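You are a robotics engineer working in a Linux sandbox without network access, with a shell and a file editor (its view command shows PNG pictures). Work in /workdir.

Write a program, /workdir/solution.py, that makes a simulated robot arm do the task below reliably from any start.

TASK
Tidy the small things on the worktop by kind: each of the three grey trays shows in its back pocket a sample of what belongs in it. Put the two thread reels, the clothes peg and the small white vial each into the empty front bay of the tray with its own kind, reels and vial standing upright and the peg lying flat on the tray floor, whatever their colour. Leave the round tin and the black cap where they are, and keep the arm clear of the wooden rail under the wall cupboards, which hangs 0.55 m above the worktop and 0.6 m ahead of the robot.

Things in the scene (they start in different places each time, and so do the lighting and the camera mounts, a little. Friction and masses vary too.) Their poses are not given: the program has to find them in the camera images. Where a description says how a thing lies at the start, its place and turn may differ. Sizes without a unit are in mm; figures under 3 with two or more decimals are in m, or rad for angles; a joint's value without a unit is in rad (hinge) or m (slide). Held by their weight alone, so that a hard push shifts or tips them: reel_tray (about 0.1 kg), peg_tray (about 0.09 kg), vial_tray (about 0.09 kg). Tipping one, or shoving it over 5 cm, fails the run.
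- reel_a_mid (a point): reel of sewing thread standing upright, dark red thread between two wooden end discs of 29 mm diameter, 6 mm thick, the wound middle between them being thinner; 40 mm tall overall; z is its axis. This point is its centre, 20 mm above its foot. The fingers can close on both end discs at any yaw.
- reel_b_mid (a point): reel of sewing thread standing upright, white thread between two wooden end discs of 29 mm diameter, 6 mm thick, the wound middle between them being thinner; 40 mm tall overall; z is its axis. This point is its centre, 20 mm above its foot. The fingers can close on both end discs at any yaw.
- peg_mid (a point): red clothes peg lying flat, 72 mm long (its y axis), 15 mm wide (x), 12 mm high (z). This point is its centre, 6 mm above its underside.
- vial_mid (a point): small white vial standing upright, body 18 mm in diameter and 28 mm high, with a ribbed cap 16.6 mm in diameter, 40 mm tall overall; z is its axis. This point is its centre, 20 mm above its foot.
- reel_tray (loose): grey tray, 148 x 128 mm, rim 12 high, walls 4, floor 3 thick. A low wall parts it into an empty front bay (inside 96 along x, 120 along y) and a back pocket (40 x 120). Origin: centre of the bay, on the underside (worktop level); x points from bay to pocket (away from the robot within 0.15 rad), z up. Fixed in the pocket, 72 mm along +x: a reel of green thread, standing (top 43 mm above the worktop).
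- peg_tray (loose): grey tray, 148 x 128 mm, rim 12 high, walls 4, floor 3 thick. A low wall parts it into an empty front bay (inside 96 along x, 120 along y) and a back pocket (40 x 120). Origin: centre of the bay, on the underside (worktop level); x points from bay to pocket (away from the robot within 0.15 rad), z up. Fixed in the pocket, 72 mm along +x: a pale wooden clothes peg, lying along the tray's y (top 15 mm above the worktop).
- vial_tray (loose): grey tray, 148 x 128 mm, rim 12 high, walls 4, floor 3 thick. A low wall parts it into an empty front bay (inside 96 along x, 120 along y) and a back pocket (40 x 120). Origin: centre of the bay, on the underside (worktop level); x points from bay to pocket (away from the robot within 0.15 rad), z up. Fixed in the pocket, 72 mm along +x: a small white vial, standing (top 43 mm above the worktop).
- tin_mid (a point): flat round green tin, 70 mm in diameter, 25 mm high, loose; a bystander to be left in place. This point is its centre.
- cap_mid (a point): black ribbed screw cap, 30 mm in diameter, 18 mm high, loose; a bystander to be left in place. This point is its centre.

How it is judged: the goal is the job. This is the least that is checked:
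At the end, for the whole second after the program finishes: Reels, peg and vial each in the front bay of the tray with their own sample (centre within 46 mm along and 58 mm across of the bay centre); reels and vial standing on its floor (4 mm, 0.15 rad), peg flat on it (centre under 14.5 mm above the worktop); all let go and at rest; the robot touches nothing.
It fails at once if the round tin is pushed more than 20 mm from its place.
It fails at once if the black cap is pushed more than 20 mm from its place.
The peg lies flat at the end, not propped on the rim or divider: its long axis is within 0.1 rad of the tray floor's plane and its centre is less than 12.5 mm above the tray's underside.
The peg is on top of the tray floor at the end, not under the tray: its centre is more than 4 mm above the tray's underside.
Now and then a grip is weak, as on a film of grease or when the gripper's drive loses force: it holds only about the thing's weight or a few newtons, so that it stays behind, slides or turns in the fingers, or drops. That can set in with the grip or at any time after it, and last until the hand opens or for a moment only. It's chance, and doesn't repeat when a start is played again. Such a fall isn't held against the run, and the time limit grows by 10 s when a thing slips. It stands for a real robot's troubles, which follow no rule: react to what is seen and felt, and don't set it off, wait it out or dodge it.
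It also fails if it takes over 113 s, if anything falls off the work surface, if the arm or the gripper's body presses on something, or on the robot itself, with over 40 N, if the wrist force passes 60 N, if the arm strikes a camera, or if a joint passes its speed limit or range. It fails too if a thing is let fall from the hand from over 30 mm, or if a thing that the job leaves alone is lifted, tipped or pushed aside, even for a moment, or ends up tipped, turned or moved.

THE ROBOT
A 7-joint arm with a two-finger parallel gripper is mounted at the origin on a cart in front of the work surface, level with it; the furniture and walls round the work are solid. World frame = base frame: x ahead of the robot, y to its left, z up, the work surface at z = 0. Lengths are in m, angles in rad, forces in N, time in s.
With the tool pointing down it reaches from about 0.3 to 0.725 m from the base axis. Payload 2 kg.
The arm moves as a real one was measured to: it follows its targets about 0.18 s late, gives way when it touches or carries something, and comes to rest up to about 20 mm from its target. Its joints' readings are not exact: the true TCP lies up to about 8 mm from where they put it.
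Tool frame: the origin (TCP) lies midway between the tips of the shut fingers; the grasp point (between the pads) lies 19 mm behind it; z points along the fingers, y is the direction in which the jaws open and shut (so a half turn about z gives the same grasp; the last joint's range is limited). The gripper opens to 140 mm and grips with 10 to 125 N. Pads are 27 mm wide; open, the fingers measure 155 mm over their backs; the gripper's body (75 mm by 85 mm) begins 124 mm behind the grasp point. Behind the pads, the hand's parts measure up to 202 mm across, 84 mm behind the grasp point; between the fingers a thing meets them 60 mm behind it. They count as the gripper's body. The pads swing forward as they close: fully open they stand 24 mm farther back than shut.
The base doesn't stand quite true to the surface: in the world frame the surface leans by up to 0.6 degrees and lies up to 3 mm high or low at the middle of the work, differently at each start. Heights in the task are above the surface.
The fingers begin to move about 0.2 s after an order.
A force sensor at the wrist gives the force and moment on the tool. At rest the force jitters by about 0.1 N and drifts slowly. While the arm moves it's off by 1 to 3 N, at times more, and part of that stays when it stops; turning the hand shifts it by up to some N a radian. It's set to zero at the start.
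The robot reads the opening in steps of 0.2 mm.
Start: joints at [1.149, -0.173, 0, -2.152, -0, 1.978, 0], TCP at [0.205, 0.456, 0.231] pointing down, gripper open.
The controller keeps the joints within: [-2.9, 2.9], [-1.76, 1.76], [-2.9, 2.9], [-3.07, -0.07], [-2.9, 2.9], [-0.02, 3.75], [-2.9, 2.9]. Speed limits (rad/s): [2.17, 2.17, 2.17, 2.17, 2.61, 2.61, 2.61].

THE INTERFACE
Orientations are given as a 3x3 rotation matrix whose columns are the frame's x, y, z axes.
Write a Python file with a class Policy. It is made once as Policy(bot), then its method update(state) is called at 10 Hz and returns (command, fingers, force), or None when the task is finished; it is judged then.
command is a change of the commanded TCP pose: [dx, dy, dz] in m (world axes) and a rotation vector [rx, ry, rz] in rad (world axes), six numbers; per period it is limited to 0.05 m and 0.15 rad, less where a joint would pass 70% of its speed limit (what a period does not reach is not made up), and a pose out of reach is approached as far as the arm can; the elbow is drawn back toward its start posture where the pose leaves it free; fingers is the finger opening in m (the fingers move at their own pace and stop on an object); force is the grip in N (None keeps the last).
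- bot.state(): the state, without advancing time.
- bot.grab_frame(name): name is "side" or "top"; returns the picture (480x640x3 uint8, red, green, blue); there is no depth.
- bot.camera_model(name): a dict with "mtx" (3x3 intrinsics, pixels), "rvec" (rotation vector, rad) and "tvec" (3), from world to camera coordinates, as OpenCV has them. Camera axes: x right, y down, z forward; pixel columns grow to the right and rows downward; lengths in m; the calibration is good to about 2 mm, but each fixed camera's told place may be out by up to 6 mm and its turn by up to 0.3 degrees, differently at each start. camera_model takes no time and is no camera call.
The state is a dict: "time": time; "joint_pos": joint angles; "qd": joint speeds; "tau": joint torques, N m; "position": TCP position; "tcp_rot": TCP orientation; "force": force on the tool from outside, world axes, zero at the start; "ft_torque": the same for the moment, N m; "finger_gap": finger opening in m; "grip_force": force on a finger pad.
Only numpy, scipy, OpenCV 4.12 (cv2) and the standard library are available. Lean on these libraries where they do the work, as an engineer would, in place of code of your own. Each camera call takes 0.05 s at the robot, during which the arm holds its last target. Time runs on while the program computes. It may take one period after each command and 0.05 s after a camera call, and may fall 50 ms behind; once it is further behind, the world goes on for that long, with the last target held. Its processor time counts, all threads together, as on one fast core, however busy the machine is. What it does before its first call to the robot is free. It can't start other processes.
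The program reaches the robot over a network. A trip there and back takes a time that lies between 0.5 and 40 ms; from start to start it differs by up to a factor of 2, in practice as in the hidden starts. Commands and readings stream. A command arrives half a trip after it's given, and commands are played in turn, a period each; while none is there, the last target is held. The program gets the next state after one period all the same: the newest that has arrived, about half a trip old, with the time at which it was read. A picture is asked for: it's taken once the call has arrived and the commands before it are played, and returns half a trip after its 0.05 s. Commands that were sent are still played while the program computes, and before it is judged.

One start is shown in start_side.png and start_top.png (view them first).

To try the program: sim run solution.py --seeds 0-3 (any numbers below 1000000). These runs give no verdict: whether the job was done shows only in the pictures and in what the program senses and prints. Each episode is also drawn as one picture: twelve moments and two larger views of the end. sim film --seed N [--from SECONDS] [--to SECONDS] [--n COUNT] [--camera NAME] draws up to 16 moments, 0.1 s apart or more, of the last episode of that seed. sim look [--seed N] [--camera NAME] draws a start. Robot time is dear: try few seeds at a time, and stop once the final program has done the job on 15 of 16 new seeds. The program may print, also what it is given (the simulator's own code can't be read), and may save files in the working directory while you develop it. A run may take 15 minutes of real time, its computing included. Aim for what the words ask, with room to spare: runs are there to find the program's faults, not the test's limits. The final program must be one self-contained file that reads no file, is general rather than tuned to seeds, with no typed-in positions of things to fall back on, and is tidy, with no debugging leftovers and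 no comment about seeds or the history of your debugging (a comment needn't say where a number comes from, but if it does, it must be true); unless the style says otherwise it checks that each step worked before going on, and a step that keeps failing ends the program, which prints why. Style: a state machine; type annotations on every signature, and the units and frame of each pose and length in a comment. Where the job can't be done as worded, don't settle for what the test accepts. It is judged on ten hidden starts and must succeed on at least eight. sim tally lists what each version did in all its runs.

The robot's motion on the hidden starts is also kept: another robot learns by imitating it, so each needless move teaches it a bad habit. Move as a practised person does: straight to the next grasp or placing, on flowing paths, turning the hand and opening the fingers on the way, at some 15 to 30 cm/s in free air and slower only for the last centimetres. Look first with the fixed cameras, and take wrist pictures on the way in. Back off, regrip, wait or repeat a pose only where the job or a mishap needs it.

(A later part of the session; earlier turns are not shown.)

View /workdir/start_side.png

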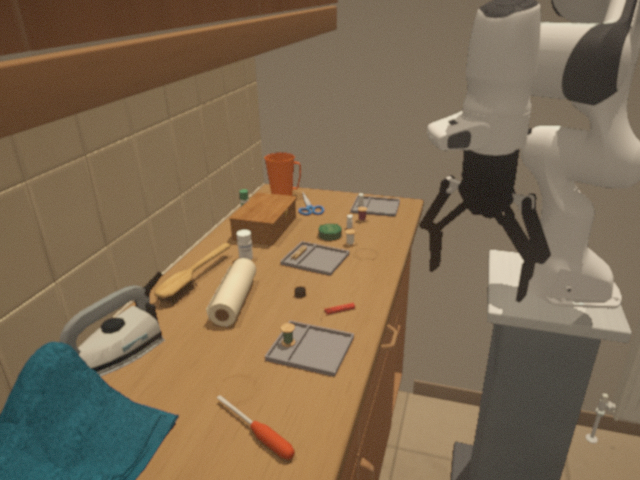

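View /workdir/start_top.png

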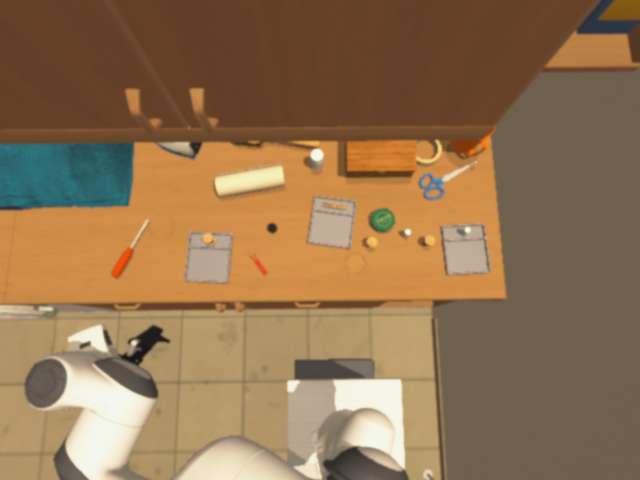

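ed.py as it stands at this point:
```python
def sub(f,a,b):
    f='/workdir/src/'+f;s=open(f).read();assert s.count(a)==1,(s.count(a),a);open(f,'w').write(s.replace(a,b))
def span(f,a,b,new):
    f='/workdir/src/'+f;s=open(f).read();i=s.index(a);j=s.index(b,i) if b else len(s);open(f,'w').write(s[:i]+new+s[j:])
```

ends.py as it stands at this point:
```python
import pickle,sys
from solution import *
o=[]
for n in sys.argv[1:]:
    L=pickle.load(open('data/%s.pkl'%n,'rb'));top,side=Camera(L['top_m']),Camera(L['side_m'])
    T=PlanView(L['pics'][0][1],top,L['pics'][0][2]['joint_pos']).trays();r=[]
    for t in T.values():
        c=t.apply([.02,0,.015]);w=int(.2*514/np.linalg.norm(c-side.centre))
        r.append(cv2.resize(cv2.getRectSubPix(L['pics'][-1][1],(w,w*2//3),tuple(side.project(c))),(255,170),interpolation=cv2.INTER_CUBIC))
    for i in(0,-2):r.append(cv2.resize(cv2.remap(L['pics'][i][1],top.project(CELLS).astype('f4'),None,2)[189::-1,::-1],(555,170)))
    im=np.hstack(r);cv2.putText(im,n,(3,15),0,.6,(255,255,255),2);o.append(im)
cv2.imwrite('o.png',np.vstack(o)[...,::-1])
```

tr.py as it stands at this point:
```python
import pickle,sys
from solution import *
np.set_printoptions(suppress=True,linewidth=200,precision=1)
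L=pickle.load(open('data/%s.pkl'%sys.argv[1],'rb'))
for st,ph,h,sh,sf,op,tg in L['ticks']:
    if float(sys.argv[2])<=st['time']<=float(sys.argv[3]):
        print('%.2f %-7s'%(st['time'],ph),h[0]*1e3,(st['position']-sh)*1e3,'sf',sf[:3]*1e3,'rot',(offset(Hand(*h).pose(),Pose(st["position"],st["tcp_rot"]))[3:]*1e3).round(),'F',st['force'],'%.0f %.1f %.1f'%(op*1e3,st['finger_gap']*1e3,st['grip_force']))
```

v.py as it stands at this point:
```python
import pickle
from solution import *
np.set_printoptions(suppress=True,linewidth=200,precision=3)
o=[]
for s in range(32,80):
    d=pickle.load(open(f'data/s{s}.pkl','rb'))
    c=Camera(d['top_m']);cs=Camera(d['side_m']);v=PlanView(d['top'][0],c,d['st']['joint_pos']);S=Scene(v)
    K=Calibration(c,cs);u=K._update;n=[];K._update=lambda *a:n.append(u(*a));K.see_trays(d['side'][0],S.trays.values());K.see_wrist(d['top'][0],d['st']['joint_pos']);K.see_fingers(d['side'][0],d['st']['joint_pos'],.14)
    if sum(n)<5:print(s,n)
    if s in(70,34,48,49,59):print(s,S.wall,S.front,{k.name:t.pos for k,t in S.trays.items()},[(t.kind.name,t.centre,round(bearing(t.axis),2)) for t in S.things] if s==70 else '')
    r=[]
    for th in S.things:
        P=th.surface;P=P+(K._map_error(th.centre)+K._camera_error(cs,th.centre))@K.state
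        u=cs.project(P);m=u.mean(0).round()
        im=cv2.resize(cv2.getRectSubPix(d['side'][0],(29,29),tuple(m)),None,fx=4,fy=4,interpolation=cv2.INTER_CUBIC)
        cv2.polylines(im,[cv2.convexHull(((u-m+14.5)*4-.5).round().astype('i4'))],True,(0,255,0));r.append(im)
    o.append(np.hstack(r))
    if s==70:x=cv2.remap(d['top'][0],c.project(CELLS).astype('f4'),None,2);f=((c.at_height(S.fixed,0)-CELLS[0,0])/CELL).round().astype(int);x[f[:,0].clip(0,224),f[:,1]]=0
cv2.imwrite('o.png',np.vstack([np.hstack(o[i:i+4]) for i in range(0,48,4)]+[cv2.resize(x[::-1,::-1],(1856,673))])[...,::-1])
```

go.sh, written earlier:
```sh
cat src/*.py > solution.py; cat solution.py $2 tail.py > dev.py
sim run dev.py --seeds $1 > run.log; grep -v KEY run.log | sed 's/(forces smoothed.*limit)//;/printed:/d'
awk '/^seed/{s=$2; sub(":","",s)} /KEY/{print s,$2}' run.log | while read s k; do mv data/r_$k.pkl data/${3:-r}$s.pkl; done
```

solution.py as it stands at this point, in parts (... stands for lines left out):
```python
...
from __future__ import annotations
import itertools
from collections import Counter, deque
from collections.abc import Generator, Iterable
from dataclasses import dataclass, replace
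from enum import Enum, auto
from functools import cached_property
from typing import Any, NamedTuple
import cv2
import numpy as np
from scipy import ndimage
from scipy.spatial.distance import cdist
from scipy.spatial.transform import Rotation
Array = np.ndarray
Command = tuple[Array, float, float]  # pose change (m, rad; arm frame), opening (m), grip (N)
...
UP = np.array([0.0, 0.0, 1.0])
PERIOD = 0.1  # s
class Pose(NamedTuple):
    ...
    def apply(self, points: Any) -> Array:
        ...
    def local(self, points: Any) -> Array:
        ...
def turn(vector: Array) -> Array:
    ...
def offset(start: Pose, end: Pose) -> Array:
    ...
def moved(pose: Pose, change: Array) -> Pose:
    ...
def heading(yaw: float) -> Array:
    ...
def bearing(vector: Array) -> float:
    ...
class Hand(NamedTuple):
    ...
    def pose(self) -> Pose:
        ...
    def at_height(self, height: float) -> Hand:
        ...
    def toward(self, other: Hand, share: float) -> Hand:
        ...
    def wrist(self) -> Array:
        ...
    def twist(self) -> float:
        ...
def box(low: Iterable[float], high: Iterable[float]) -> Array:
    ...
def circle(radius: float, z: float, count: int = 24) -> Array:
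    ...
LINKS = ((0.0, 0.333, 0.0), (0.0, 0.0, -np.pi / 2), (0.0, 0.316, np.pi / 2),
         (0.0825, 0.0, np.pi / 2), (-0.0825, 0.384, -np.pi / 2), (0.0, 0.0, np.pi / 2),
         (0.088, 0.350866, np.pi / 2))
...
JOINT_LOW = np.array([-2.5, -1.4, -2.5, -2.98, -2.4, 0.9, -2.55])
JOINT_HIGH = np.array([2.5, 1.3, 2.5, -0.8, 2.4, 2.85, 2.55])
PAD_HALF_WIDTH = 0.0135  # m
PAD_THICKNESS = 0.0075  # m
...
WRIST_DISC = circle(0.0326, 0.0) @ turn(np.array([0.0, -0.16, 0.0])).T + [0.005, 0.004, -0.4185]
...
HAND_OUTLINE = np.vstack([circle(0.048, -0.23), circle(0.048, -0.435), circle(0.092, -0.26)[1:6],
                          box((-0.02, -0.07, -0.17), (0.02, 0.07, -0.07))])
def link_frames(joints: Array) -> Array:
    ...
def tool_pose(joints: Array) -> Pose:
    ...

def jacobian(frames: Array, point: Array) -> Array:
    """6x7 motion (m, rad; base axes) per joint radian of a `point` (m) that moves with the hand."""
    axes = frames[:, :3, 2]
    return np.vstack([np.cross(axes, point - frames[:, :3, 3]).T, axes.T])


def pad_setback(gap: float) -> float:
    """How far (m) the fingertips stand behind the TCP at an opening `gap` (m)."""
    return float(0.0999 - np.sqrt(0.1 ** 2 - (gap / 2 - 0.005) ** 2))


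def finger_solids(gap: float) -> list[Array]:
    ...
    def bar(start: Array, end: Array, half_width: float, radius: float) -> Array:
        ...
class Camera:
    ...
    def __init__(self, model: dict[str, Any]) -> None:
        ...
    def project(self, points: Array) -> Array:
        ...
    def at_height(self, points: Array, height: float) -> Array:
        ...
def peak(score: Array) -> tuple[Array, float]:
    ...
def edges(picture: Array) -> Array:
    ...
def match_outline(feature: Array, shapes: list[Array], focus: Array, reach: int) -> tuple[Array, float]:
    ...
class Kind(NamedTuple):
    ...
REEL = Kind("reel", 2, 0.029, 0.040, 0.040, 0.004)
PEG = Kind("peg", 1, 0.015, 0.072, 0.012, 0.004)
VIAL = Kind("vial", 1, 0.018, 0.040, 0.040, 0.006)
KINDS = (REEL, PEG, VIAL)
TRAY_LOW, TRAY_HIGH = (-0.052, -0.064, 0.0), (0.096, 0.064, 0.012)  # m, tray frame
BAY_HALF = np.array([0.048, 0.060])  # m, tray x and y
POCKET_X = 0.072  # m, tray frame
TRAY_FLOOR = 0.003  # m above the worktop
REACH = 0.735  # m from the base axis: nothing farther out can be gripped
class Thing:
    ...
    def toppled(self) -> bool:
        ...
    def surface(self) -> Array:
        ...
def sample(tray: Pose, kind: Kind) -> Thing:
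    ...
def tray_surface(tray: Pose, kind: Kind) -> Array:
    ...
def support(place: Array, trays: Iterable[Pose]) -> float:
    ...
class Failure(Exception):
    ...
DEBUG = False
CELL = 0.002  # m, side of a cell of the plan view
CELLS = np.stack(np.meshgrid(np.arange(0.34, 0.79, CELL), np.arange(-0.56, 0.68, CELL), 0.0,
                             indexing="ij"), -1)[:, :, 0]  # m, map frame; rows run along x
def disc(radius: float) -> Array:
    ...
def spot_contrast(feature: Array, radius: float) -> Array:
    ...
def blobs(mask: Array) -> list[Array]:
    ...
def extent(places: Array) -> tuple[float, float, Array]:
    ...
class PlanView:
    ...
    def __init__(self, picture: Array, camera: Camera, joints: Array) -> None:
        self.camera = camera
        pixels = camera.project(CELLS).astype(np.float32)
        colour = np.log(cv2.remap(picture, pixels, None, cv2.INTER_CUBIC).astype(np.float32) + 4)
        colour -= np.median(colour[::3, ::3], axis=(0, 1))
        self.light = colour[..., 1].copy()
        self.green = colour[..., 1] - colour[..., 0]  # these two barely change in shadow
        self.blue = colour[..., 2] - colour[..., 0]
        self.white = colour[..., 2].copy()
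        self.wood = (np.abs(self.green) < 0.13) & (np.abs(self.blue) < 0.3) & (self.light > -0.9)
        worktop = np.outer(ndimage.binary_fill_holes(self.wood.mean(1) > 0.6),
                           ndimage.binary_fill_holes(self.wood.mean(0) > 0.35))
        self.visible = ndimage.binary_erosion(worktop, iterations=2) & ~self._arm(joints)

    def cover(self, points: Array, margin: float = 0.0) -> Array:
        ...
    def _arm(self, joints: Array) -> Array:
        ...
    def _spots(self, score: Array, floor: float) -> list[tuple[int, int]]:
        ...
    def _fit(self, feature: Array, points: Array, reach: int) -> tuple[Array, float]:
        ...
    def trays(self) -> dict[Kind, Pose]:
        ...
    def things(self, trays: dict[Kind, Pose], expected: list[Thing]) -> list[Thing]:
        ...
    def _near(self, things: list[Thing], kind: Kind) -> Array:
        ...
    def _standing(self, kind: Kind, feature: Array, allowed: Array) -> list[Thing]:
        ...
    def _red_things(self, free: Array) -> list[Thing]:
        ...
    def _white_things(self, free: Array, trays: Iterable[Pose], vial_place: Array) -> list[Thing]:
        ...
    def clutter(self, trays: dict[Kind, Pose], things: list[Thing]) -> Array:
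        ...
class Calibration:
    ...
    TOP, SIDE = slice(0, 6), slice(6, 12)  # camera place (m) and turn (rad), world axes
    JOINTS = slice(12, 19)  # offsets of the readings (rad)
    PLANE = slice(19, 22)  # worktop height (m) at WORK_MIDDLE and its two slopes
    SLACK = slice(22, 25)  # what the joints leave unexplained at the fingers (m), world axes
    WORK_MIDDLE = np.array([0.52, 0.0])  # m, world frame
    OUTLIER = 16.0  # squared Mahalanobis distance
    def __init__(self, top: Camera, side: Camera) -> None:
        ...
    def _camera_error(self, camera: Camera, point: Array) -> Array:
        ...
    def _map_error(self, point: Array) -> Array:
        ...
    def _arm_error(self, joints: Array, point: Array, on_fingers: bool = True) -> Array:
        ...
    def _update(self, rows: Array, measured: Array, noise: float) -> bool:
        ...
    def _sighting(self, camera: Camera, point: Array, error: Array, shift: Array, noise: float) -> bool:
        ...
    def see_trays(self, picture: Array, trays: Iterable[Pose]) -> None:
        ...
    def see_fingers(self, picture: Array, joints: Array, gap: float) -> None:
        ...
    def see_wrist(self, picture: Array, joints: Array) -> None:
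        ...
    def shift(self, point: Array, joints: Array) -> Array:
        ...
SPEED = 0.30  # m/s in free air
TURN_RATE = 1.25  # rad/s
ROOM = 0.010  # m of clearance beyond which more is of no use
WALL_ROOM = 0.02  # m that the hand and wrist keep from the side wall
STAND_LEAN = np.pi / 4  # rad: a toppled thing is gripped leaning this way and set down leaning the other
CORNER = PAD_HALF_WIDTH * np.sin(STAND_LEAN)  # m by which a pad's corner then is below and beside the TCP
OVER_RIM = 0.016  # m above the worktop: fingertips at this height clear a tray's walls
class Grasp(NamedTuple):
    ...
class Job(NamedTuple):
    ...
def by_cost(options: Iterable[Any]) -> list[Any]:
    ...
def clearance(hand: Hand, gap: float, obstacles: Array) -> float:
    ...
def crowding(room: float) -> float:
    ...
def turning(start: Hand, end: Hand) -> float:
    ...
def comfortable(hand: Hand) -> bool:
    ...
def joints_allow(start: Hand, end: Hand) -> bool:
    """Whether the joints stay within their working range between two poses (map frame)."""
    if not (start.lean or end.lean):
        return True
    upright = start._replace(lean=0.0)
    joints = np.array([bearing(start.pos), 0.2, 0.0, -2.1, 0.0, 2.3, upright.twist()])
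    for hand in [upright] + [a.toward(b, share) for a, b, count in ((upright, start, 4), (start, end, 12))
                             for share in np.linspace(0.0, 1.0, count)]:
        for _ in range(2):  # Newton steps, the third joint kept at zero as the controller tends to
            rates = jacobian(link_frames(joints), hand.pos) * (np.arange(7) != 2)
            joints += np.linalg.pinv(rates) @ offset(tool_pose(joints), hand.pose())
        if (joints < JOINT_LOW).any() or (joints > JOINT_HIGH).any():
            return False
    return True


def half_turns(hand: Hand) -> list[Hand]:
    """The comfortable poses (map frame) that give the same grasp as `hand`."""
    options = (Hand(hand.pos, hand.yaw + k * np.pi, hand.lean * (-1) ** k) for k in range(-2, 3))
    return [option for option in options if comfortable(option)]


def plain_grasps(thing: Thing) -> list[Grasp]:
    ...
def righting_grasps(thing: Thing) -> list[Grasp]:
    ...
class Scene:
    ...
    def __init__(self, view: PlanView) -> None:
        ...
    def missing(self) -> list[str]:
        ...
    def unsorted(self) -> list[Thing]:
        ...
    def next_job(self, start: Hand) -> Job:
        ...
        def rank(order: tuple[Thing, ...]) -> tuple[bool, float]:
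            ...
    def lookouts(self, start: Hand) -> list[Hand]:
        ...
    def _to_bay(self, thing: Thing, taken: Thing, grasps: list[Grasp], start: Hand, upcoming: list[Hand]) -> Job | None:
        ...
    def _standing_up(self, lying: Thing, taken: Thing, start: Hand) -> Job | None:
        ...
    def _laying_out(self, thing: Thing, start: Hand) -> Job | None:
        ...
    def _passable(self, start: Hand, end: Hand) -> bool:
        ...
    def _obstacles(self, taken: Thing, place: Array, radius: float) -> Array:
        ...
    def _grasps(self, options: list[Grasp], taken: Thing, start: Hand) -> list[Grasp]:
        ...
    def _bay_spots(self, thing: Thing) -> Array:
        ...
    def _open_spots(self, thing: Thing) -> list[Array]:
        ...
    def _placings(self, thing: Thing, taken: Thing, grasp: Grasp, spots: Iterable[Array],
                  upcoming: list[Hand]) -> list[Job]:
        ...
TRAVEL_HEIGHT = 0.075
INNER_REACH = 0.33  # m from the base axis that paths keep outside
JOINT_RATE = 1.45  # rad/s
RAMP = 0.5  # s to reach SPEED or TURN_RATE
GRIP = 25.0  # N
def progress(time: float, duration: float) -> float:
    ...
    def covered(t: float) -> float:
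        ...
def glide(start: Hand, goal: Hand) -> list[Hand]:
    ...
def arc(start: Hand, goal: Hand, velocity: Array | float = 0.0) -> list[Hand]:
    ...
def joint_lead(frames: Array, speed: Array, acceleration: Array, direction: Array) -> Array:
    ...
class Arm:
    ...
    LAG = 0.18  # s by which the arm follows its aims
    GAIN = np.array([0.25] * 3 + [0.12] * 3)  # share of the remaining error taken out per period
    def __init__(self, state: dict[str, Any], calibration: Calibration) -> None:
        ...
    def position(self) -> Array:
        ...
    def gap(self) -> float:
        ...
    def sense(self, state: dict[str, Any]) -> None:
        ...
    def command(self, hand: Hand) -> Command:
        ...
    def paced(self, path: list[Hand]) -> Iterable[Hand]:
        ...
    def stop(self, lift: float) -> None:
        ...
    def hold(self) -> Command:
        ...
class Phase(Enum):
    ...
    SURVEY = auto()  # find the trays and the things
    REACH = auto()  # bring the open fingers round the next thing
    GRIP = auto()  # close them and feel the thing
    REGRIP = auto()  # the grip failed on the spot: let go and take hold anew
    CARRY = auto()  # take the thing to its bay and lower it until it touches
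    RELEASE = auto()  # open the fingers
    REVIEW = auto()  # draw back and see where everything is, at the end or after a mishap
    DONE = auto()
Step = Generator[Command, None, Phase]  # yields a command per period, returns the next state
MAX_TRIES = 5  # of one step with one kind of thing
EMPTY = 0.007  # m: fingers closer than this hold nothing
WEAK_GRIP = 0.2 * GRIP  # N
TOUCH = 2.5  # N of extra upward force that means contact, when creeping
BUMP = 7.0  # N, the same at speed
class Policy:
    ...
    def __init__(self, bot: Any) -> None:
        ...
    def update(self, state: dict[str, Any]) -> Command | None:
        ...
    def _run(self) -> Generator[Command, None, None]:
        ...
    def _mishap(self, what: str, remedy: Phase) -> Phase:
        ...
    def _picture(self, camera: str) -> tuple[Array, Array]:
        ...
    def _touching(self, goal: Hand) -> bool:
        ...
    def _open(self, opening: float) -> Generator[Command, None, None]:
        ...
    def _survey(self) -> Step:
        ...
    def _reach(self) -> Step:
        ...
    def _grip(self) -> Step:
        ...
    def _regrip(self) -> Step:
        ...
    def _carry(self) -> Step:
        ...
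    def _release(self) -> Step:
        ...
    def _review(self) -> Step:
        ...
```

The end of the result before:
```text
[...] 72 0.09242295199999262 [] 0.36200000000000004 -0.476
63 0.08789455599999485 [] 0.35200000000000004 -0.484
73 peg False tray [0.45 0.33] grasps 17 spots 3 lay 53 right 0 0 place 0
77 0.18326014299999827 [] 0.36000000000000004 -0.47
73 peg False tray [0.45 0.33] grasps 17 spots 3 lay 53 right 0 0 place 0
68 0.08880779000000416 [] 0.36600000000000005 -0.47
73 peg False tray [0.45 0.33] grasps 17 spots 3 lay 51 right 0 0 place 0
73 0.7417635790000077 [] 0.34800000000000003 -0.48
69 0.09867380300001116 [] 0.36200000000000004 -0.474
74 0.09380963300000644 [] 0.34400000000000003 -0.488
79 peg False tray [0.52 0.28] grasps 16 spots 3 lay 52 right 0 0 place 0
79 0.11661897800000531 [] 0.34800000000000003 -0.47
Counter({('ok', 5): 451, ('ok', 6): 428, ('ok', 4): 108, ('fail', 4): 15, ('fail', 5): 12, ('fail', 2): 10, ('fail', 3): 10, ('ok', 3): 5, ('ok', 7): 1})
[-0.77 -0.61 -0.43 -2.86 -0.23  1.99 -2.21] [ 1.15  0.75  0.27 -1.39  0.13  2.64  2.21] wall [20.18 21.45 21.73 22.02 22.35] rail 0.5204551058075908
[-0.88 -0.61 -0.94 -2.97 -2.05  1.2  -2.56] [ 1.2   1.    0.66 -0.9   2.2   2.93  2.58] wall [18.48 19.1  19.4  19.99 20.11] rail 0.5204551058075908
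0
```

```bash
cd /workdir; python3 - <<'E'
from ed import *
sub('b_see.py','''        worktop = np.outer(ndimage.binary_fill_holes(self.wood.mean(1) > 0.6),''','''        lit = self.wood & (self.light > -0.18)  # unlike the drawer fronts below the edge
        worktop = np.outer(ndimage.binary_fill_holes(lit.mean(1) > 0.25),''')
span('d_plan.py','    upright = start._replace','def half_turns','''    upright = start._replace(lean=0.0)
    joints = np.array([bearing(start.pos), 0.2, 0.0, -2.1, 0.0, 2.3, upright.twist()])
    for share in np.linspace(0.0, 1.0, 5):
        joints = solve_joints(joints, upright.toward(start, share).pose())
    for share in np.linspace(0.1, 1.0, 10):
        joints = solve_joints(joints, start.toward(end, share).pose())
        if (joints < JOINT_LOW).any() or (joints > JOINT_HIGH).any():
            return False
    return True


''')
sub('a_geom.py','def pad_setback','''def solve_joints(joints: Array, pose: Pose) -> Array:
    """Joint angles (rad) for a tool `pose` (base frame) close to that at `joints`, the third joint kept still."""
    for _ in range(2):
        rates = jacobian(link_frames(joints), pose.pos) * (np.arange(7) != 2)
        joints = joints + np.linalg.pinv(rates) @ offset(tool_pose(joints), pose)
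    return joints


def pad_setback''')
E
cat src/*.py > solution.py; OMP_NUM_THREADS=1 OPENBLAS_NUM_THREADS=1 python3 mc.py
```

```text
10 0.09493689900000035 [] 0.36400000000000005 -0.47
7 reel True tray [ 0.48 -0.37] grasps 0 spots 3 lay 0 right 0 0 place 0
13 0.15613427599999952 [] 0.36000000000000004 -0.472
18 2.8792632780000016 [] 0.37800000000000006 -0.46599999999999997
20 0.09336000400000088 [] 0.35600000000000004 -0.484
25 0.22101779800000187 [] 0.34400000000000003 -0.474
29 0.12395913900000011 [] 0.35800000000000004 -0.472
58 vial True tray [ 0.45 -0.37] grasps 0 spots 3 lay 0 right 0 0 place 0
58 0.07387815100000239 [] 0.36400000000000005 -0.472
48 vial True tray [0.46 0.08] grasps 16 spots 3 lay 52 right 43 22 place 198
48 2.3832585220000055 [] 0.38000000000000006 -0.478
70 peg False tray [0.51 0.35] grasps 0 spots 3 lay 0 right 0 0 place 0
70 0.1207276319999977 ['reel'] 0.37400000000000005 -0.46599999999999997
72 0.07460685400000955 [] 0.36200000000000004 -0.476
76 0.07986596499999621 [] 0.36000000000000004 -0.46599999999999997
68 0.08056909300000825 [] 0.36600000000000005 -0.47
79 0.1367322880000046 [] 0.35400000000000004 -0.47
Counter({('ok', 5): 474, ('ok', 6): 443, ('ok', 4): 108, ('loop', 9): 5, ('ok', 3): 5, ('fail', 4): 4, ('ok', 8): 1})
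[-0.77 -0.61 -0.43 -2.86 -0.23  1.99 -2.21] [ 1.15  0.75  0.27 -1.39  0.13  2.64  2.21] wall [20.18 21.45 21.73 22.02 22.35] rail 0.5204551058075908
[-0.88 -0.61 -1.   -2.97 -2.25  1.2  -2.58] [ 1.27  1.    0.66 -1.06  2.25  2.93  2.58] wall [15.99 16.89 18.57 19.1  19.4 ] rail 0.5204551058075908
loop (7, 35, ('reel', array([ 0.5 , -0.32,  0.02])))
loop (8, 35, ('reel', array([ 0.51, -0.34,  0.02])))
loop (12, 45, ('reel', array([ 0.46, -0.18,  0.01])))
loop (8, 73, ('reel', array([ 0.62, -0.26,  0.01])))
loop (2, 75, ('reel', array([ 0.55, -0.22,  0.01])))
0
```

```bash
cd /workdir; sed -i '/DEBUG/d' src/*.py; sed -i "/s.ph='x'+n/d" tail.py; bash go.sh 13,20,23,70 x_drop.py d | grep -vE 'drawn|  q '; python3 ends.py d13 d20 d23 d70
```

View /workdir/o.png

```text
seed 13: ran (37.12 s, 0.59 s of it while the program computed)
  peaks : {'wrist_N': 4.13, 'joint_speed': 0.57}
    3.2 grip peg err [-0.1  0.1 -0.6] shift [-0.6 -4.6  2.1] yaw 2.2 lean 0.0 open 43 gap 13.3 gf 26 F [ 0.8 -1.2  3.7] CARRY
    5.7   set err [-0.1 -0.3 -1. ] gap 13.3 F [-0.  -0.7  3. ] RELEASE
    8.7 grip reel err [ 0.1 -0.3 -0.4] shift [-1.9 -5.4  1.2] yaw 0.8 lean 0.0 open 57 gap 25.6 gf 24 F [-0.1  0.3  4.5] CARRY
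    INJECT drop reel 8
    10.1 s: the reel slipped out.
    10.1   set err [ 33.9 122.5  69.6] gap 0.0 F [ 1.9 -0.9  0.1] REVIEW
    11.7 s: still to be sorted: reel and vial and reel.
    11.7 review [('reel', 'lying', [87.0, 219.0]), ('peg', '', [0.0, -1.0]), ('vial', '', [-37.0, -534.0]), ('reel', '', [57.0, 125.0])] REACH
    15.9 s: the fingers did not close on the reel.
    15.9 grip reel TOPPLED err [-0.4  0.1 -1.3] shift [-2.2 -4.6  0.9] yaw -0.6 lean -0.0 open 57 gap 54.2 gf 0 F [ 1.9  1.7 -0.1] REVIEW
    18.2 s: still to be sorted: reel and vial and reel.
    18.2 review [('reel', 'lying', [90.0, 224.0]), ('peg', '', [0.0, -1.0]), ('vial', '', [-36.0, -534.0]), ('reel', '', [57.0, 125.0])] REACH
    21.8 s: the fingers did not close on the reel.
    21.8 grip reel TOPPLED err [-0.2  0.  -1.3] shift [-1.9 -4.3  1.2] yaw -0.6 lean -0.0 open 57 gap 54.0 gf 0 F [1.8 1.1 0.3] REVIEW
    24.1 s: still to be sorted: reel and vial and reel.
    24.1 review [('reel', 'lying', [90.0, 224.0]), ('peg', '', [0.0, -1.0]), ('vial', '', [-36.0, -534.0]), ('reel', '', [57.0, 125.0])] REACH
    27.6 s: the fingers did not close on the reel.
    27.6 grip reel TOPPLED err [-0.2  0.2 -1.3] shift [-1.9 -4.1  1.4] yaw -0.5 lean -0.0 open 49 gap 48.7 gf 0 F [1.9 1.2 0.2] REVIEW
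    29.9 s: still to be sorted: reel and vial and reel.
    29.9 review [('reel', 'lying', [91.0, 224.0]), ('peg', '', [0.0, -1.0]), ('vial', '', [-36.0, -534.0]), ('reel', '', [57.0, 125.0])] REACH
    33.4 s: the fingers did not close on the reel.
    33.4 grip reel TOPPLED err [-0.2  0.3 -1.3] shift [-1.8 -4.   1.5] yaw -0.5 lean -0.0 open 49 gap 48.7 gf 0 F [1.7 0.8 0. ] REVIEW
    Stopped in REVIEW: still to be sorted: reel and vial and reel, 5 times.
seed 20: ran (57.79 s, 23.95 s of it while the program computed)
  peaks : {'wrist_N': 3.38, 'joint_speed': 0.55}
    4.3 grip vial err [-0.4 -0.4 -1.4] shift [2.2 3.3 2. ] yaw 0.5 lean 0.0 open 46 gap 16.6 gf 27 F [0.8 0.  3.5] CARRY
    INJECT drop vial 8
    5.6 s: the vial slipped out.
    5.6   set err [-2.5 -3.9 67.4] gap 0.6 F [1.5 0.9 1.1] REVIEW
    7.5 s: still to be sorted: peg and vial and reel and reel.
    7.5 review [('peg', '', [1.0, 133.0]), ('vial', 'lying', [-18.0, 13.0]), ('reel', '', [106.0, -220.0]), ('reel', '', [84.0, -547.0])] REACH
    15.6 grip reel err [-0.1 -0.  -1.3] shift [4.6 2.5 1.7] yaw 0.3 lean 0.0 open 57 gap 25.7 gf 24 F [ 1.5 -0.3  1.2] CARRY
    INJECT drop reel 14
    17.6 s: the reel slipped out.
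    17.6   set err [ 0.   2.9 41.8] gap 0.0 F [ 0.6 -0.5  0.4] REVIEW
    19.4 s: still to be sorted: reel and peg and vial and reel.
    19.4 review [('reel', 'lying', [-51.0, 30.0]), ('peg', '', [1.0, 133.0]), ('vial', 'lying', [-18.0, 13.0]), ('reel', '', [84.0, -547.0])] REACH
    29.0 s: the fingers did not close on the reel.
    29.0 grip reel TOPPLED err [ 0.1  0.  -0.7] shift [6.1 4.1 1.1] yaw 2.3 lean 0.0 open 57 gap 53.5 gf 0 F [-1.5 -1.4  0.5] REVIEW
    30.6 s: still to be sorted: reel and peg and vial and reel.
    30.6 review [('reel', 'lying', [-52.0, 29.0]), ('peg', '', [1.0, 133.0]), ('vial', 'lying', [-18.0, 13.0]), ('reel', '', [84.0, -547.0])] REACH
    40.0 s: the fingers did not close on the reel.
    40.0 grip reel TOPPLED err [ 0.3 -0.2 -1. ] shift [6.2 4.6 1.1] yaw 2.3 lean 0.0 open 57 gap 53.7 gf 0 F [-2.2 -1.8 -0.2] REVIEW
    41.6 s: still to be sorted: reel and peg and vial and reel.
    41.6 review [('reel', 'lying', [-53.0, 28.0]), ('peg', '', [1.0, 133.0]), ('vial', 'lying', [-18.0, 13.0]), ('reel', '', [84.0, -547.0])] REACH
    50.3 s: the fingers did not close on the reel.
    50.3 grip reel TOPPLED err [-0.3  1.2 -1. ] shift [6.4 4.8 1.2] yaw 2.2 lean 0.0 open 57 gap 53.9 gf 0 F [-1.3 -1.2 -0.1] REVIEW
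    51.9 s: still to be sorted: reel and peg and vial and reel.
    51.9 review [('reel', 'lying', [-60.0, 23.0]), ('peg', '', [1.0, 133.0]), ('vial', 'lying', [-18.0, 13.0]), ('reel', '', [52.0, -44.0])] REACH
    54.8 s: the fingers did not close on the reel.
    54.8 grip reel TOPPLED err [-0.2 -0.1 -1. ] shift [6.3 4.9 1.1] yaw 2.7 lean 0.0 open 57 gap 53.4 gf 0 F [-1.6 -2.3  0.2] REVIEW
    Stopped in REVIEW: still to be sorted: reel and peg and vial and reel, 5 times.
seed 23: ran (31.62 s, 0.61 s of it while the program computed)
  peaks : {'wrist_N': 2.79, 'joint_speed': 0.48}
    4.2 grip reel err [-0.5 -0.7 -1.2] shift [1.7 1.2 3.3] yaw 0.5 lean 0.0 open 57 gap 25.7 gf 24 F [-0.9 -1.3  2.7] CARRY
    INJECT drop reel 15
    6.3 s: the reel slipped out.
    6.3   set err [ -33.8 -131.6   69. ] gap 0.0 F [-1.5  0.6  0.4] REVIEW
    8.2 s: still to be sorted: reel and peg and vial and reel.
    8.2 review [('reel', 'lying', [-15.0, -225.0]), ('peg', '', [101.0, -258.0]), ('vial', '', [99.0, 587.0]), ('reel', '', [13.0, -521.0])] REACH
    11.9 s: the fingers did not close on the reel.
    11.9 grip reel TOPPLED err [-0.2 -0.1 -0.9] shift [1.8 1.5 3.9] yaw -0.2 lean -0.0 open 43 gap 43.0 gf 0 F [-1.3 -2.6  0.2] REVIEW
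    14.0 s: still to be sorted: reel and peg and vial and reel.
    14.0 review [('reel', 'lying', [-15.0, -226.0]), ('peg', '', [101.0, -258.0]), ('vial', '', [99.0, 587.0]), ('reel', '', [13.0, -521.0])] REACH
    17.3 s: the fingers did not close on the reel.
    17.3 grip reel TOPPLED err [-0.3 -0.4 -1.2] shift [2.3 1.8 4.2] yaw -0.2 lean -0.0 open 43 gap 43.0 gf 0 F [-1.3 -2.5 -0.1] REVIEW
    19.4 s: still to be sorted: reel and peg and vial and reel.
    19.4 review [('reel', 'lying', [-14.0, -228.0]), ('peg', '', [101.0, -258.0]), ('vial', '', [99.0, 587.0]), ('reel', '', [13.0, -521.0])] REACH
    22.7 s: the fingers did not close on the reel.
    22.7 grip reel TOPPLED err [-0.3 -0.5 -1.2] shift [2.5 2.  4.3] yaw -0.2 lean -0.0 open 49 gap 48.7 gf 0 F [-1.5 -2.5 -0.1] REVIEW
    24.8 s: still to be sorted: reel and peg and vial and reel.
    24.8 review [('reel', 'lying', [-13.0, -229.0]), ('peg', '', [101.0, -258.0]), ('vial', '', [99.0, 587.0]), ('reel', '', [13.0, -521.0])] REACH
    28.1 s: the fingers did not close on the reel.
    28.1 grip reel TOPPLED err [-0.5 -0.4 -1.3] shift [2.4 2.  4.3] yaw -0.1 lean -0.0 open 49 gap 48.7 gf 0 F [-1.2 -2.3 -0.2] REVIEW
    Stopped in REVIEW: still to be sorted: reel and peg and vial and reel, 5 times.
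seed 70: ran (36.34 s, 0.68 s of it while the program computed)
  peaks : {'wrist_N': 15.52, 'joint_speed': 0.47}
    4.4 grip reel err [-0.5  0.3 -2.1] shift [ 2.1 -7.7  0.4] yaw 0.5 lean 0.0 open 57 gap 25.6 gf 24 F [ 0.6 -0.5  1.6] CARRY
    7.5   set err [ 0.1 -0.1 -0.8] gap 25.6 F [-0.8 -0.2  2.6] RELEASE
    11.4 grip vial err [ 0.  -0.1 -1.4] shift [ 2.1 -7.4  0. ] yaw 0.3 lean 0.0 open 46 gap 16.5 gf 26 F [0.3 0.1 2.3] CARRY
    INJECT drop vial 13
    13.2 s: the vial slipped out.
    13.2   set err [ 4.8 -3.1 32.4] gap 0.6 F [ 2.  -2.8  2.6] REVIEW
    15.1 s: still to be sorted: peg and reel.
    15.1 review [('peg', '', [181.0, -546.0]), ('vial', '', [9.0, 6.0]), ('reel', '', [-2.0, 26.0]), ('reel', '', [-85.0, 126.0])] REACH
    18.4 grip peg err [ 0.1 -0.1 -1.4] shift [ 2.7 -7.4 -0.1] yaw -0.1 lean -0.0 open 43 gap 13.2 gf 26 F [ 0.6 -0.6  0.3] CARRY
    INJECT drop peg 16
    20.4 s: the peg slipped out.
    20.4   set err [  24.9 -163.5   69.4] gap 0.3 F [ 0.  -1.3  0.8] REVIEW
    22.1 s: still to be sorted: peg and reel.
    22.1 review [('peg', '', [53.0, -191.0]), ('vial', '', [9.0, 6.0]), ('reel', '', [-1.0, 27.0]), ('reel', '', [-85.0, 126.0])] REACH
    25.0 grip reel err [-0.5  0.4 -2. ] shift [ 3.2 -7.7  2.4] yaw 0.5 lean 0.0 open 57 gap 25.1 gf 24 F [-0.1  0.2  2.9] CARRY
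    27.6   set err [ 0.2  0.2 -0.5] gap 25.1 F [ 0.1 -0.6  2.9] RELEASE
    30.0 grip peg err [-0.4 -0.2 -0.2] shift [ 3.  -7.2  1.5] yaw 0.2 lean -0.0 open 29 gap 10.0 gf 28 F [-0.1 -1.2  2.4] CARRY
    32.7   set err [-0.6  0.7  0.2] gap 10.0 F [0.4 0.1 2.5] RELEASE
    34.9 review [('peg', '', [-0.0, 2.0]), ('vial', '', [9.0, 6.0]), ('reel', '', [24.0, -35.0]), ('reel', '', [-2.0, 29.0])] DONE
    Done: every thing was seen in its bay.
4 run
```

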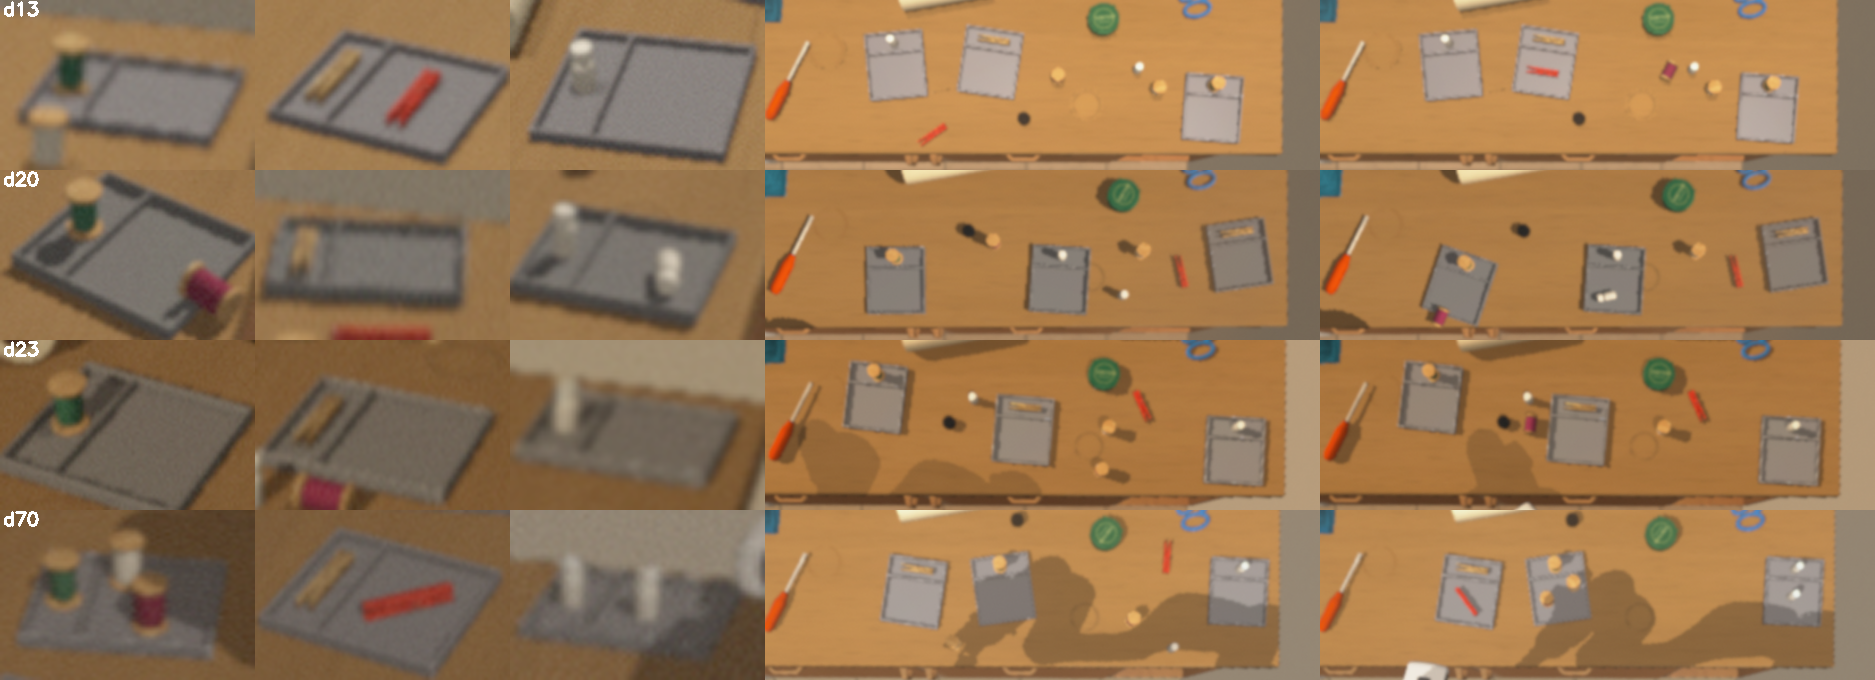

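```bash
cd /workdir; python3 tr.py d13 14.8 15.9 | cut -c1-14,100-; python3 tr.py d23 10.9 11.9| cut -c1-14,100-; cat > v.py <<'E'
import pickle
from solution import *
np.set_printoptions(suppress=True,linewidth=200,precision=2)
for p in([.44,.02,.02],[.5,.05,.02],[.46,-.35,.02],[.5,.48,.02]):
  p=np.array(p);print(p)
  for a in np.arange(-6,6)*np.pi/6:
    h=Hand(p,a,STAND_LEAN);u=h._replace(lean=0.);q=np.array([bearing(p),.2,0,-2.1,0,2.3,u.twist()])
    for s in np.linspace(0,1,9):q=solve_joints(q,u.toward(h,s).pose())
    print('  %.2f'%a,h.wrist(),'%.2f'%h.twist(),q)
E
python3 v.py
```

```text
14.88 grip    1.5  1.1 -0.3] 0 57.0 0.0
14.97 grip    .1 1.2 0. ] 0 57.0 0.0
15.07 grip    .6 1.2 0.4] 0 57.0 0.0
15.18 grip    .5 1.3 0.2] 0 34.7 0.0
15.28 grip    .2 2.1 0.3] 0 9.7 0.3
15.38 grip    .7 1.5 1.6] 0 6.8 26.8
15.47 grip    .6 1.3 2.1] 57 6.8 26.8
15.57 grip    .1 1.3 2.3] 57 6.8 26.9
15.68 grip    .  1.3 3. ] 57 6.8 26.9
15.78 grip    .1 1.2 0.2] 57 29.0 0.0
15.88 review   [ 1.9  1.7 -0.1] 57 54.2 0.0
10.94 reach    -2.2 -0.3] 43 43.0 0.0
11.04 grip     -2.3 -0.2] 0 43.0 0.0
11.14 grip     -2.6 -0.1] 0 43.0 0.0
11.24 grip     -2.4  0.3] 0 43.0 0.0
11.34 grip     -2.5  0.5] 0 20.7 0.0
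11.44 grip     -2.7  2.1] 0 6.8 26.3
11.54 grip     -2.9  2.2] 43 6.8 26.2
11.64 grip     -2.8  2.3] 43 6.8 26.3
11.74 grip     -3.2  2.6] 43 6.8 26.3
11.84 grip     -2.7  0.4] 43 29.0 0.0
[0.44 0.02 0.02]
  -3.14 [0.19 0.02 0.27] 3.25 [-48.49  52.35   0.     1.45 -54.23 -35.8   11.26]
  -2.62 [ 0.23 -0.1   0.27] 2.19 [-0.17 -0.11  0.   -2.89  2.1   2.59  0.44]
  -2.09 [ 0.32 -0.19  0.27] 1.54 [-0.39  0.06  0.   -2.68  1.31  2.33  0.56]
  -1.57 [ 0.44 -0.23  0.27] 1.09 [-0.42  0.29  0.   -2.33  0.82  2.06  0.54]
  -1.05 [ 0.56 -0.19  0.27] 0.71 [-0.32  0.5   0.   -1.96  0.5   1.79  0.44]
  -0.52 [ 0.65 -0.1   0.27] 0.37 [-0.16  0.67  0.   -1.65  0.26  1.57  0.27]
  0.00 [0.69 0.02 0.27] 0.03 [ 0.03  0.75  0.   -1.5   0.02  1.47  0.02]
  0.52 [0.65 0.14 0.27] -0.31 [ 0.22  0.69  0.   -1.61 -0.21  1.54 -0.23]
  1.05 [0.56 0.23 0.27] -0.65 [ 0.38  0.53 -0.   -1.9  -0.46  1.75 -0.42]
  1.57 [0.44 0.27 0.27] -1.02 [ 0.5   0.32 -0.   -2.27 -0.76  2.01 -0.53]
  2.09 [0.32 0.23 0.27] -1.46 [ 0.5   0.1  -0.   -2.63 -1.2   2.28 -0.56]
  2.62 [0.23 0.14 0.27] -2.05 [ 0.31 -0.09  0.   -2.87 -1.93  2.55 -0.48]
[0.5  0.05 0.02]
  -3.14 [0.25 0.05 0.27] 3.34 [ 0.12  0.01 -0.   -2.72 -2.91  2.77  6.15]
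  -2.62 [ 0.29 -0.07  0.27] 2.36 [-0.04  0.03 -0.   -2.72  2.21  2.65  0.45]
  -2.09 [ 0.38 -0.16  0.27] 1.68 [-0.26  0.16 -0.   -2.54  1.38  2.37  0.63]
  -1.57 [ 0.5  -0.2   0.27] 1.19 [-0.32  0.38 -0.   -2.19  0.87  2.06  0.63]
  -1.05 [ 0.62 -0.16  0.27] 0.79 [-0.25  0.62 -0.   -1.76  0.54  1.74  0.53]
  -0.52 [ 0.71 -0.07  0.27] 0.42 [-0.11  0.85 -0.   -1.34  0.29  1.45  0.34]
  0.00 [0.75 0.05 0.27] 0.07 [ 0.07  0.99 -0.   -1.07  0.05  1.27  0.06]
  0.52 [0.71 0.17 0.27] -0.28 [ 0.24  0.92  0.   -1.2  -0.2   1.36 -0.24]
  1.05 [0.62 0.26 0.27] -0.65 [ 0.4   0.71  0.   -1.59 -0.44  1.62 -0.47]
  1.57 [0.5  0.3  0.27] -1.03 [ 0.5   0.47 -0.   -2.03 -0.73  1.94 -0.6 ]
  2.09 [0.38 0.26 0.27] -1.48 [ 0.5   0.24  0.   -2.42 -1.15  2.26 -0.64]
  2.62 [0.29 0.17 0.27] -2.07 [ 0.34  0.06  0.   -2.68 -1.85  2.55 -0.55]
[ 0.46 -0.35  0.02]
  -3.14 [ 0.21 -0.35  0.27] 2.12 [-0.85  0.22 -0.   -2.46  1.76  2.57  0.67]
  -2.62 [ 0.25 -0.47  0.27] 1.52 [-1.    0.39  0.   -2.18  1.11  2.23  0.75]
  -2.09 [ 0.34 -0.56  0.27] 1.06 [-1.01  0.65  0.   -1.72  0.71  1.85  0.7 ]
  -1.57 [ 0.46 -0.6   0.27] 0.66 [-0.92  0.99 -0.   -1.1   0.45  1.43  0.56]
  -1.05 [ 0.58 -0.56  0.27] 0.28 [-0.78  1.46  0.   -0.21  0.23  0.92  0.34]
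  -0.52 [ 0.67 -0.47  0.27] -0.09 [-0.59  4.39 -0.    5.15 -0.16 -1.54 -0.28]
  0.00 [ 0.71 -0.35  0.27] -0.46 [-0.44  1.31 -0.   -0.49 -0.34  1.1  -0.48]
  0.52 [ 0.67 -0.23  0.27] -0.85 [-0.33  0.81  0.   -1.42 -0.56  1.64 -0.64]
  1.05 [ 0.58 -0.14  0.27] -1.27 [-0.28  0.52 -0.   -1.96 -0.88  2.04 -0.73]
  1.57 [ 0.46 -0.1   0.27] -1.79 [-0.35  0.29 -0.   -2.35 -1.38  2.4  -0.73]
  2.09 [ 0.34 -0.14  0.27] -2.48 [-0.56  0.18 -0.   -2.5  -2.21  2.72 -0.53]
  2.62 [ 0.25 -0.23  0.27] -3.36 [-0.66  0.18  0.   -2.47  2.81  2.84 -6.06]
[0.5  0.48 0.02]
  -3.14 [0.25 0.48 0.27] 4.23 [ 0.96  0.47 -0.   -2.07 -1.46  2.52  5.37]
  -2.62 [0.29 0.36 0.27] 3.51 [ 0.76  0.42  0.   -2.12 -2.34  2.91  5.66]
  -2.09 [0.38 0.27 0.27] 2.71 [ 0.76  0.42  0.   -2.13  2.25  2.88  0.67]
  -1.57 [0.5  0.23 0.27] 2.01 [ 0.56  0.49  0.   -2.05  1.41  2.49  0.92]
  -1.05 [0.62 0.27 0.27] 1.45 [ 0.45  0.73 -0.   -1.62  0.91  2.04  0.93]
  -0.52 [0.71 0.36 0.27] 0.99 [ 0.45  1.31  0.   -0.56  0.64  1.39  0.94]
  0.00 [0.75 0.48 0.27] 0.57 [-23.64  51.78   0.    65.59  87.32 -57.23  73.84]
  0.52 [0.71 0.6  0.27] 0.18 [ 1.38 10.03 -0.   13.11  0.32 -4.06  1.65]
  1.05 [0.62 0.69 0.27] -0.21 [  0.51  15.28  -0.    28.09  -0.37 -13.27  -1.07]
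  1.57 [0.5  0.73 0.27] -0.60 [ 1.01  1.71 -0.    0.06 -0.43  1.01 -0.76]
  2.09 [0.38 0.69 0.27] -1.02 [ 1.08  1.19 -0.   -0.77 -0.65  1.49 -0.91]
  2.62 [0.29 0.6  0.27] -1.49 [ 1.08  0.7  -0.   -1.66 -0.94  2.08 -0.93]
```

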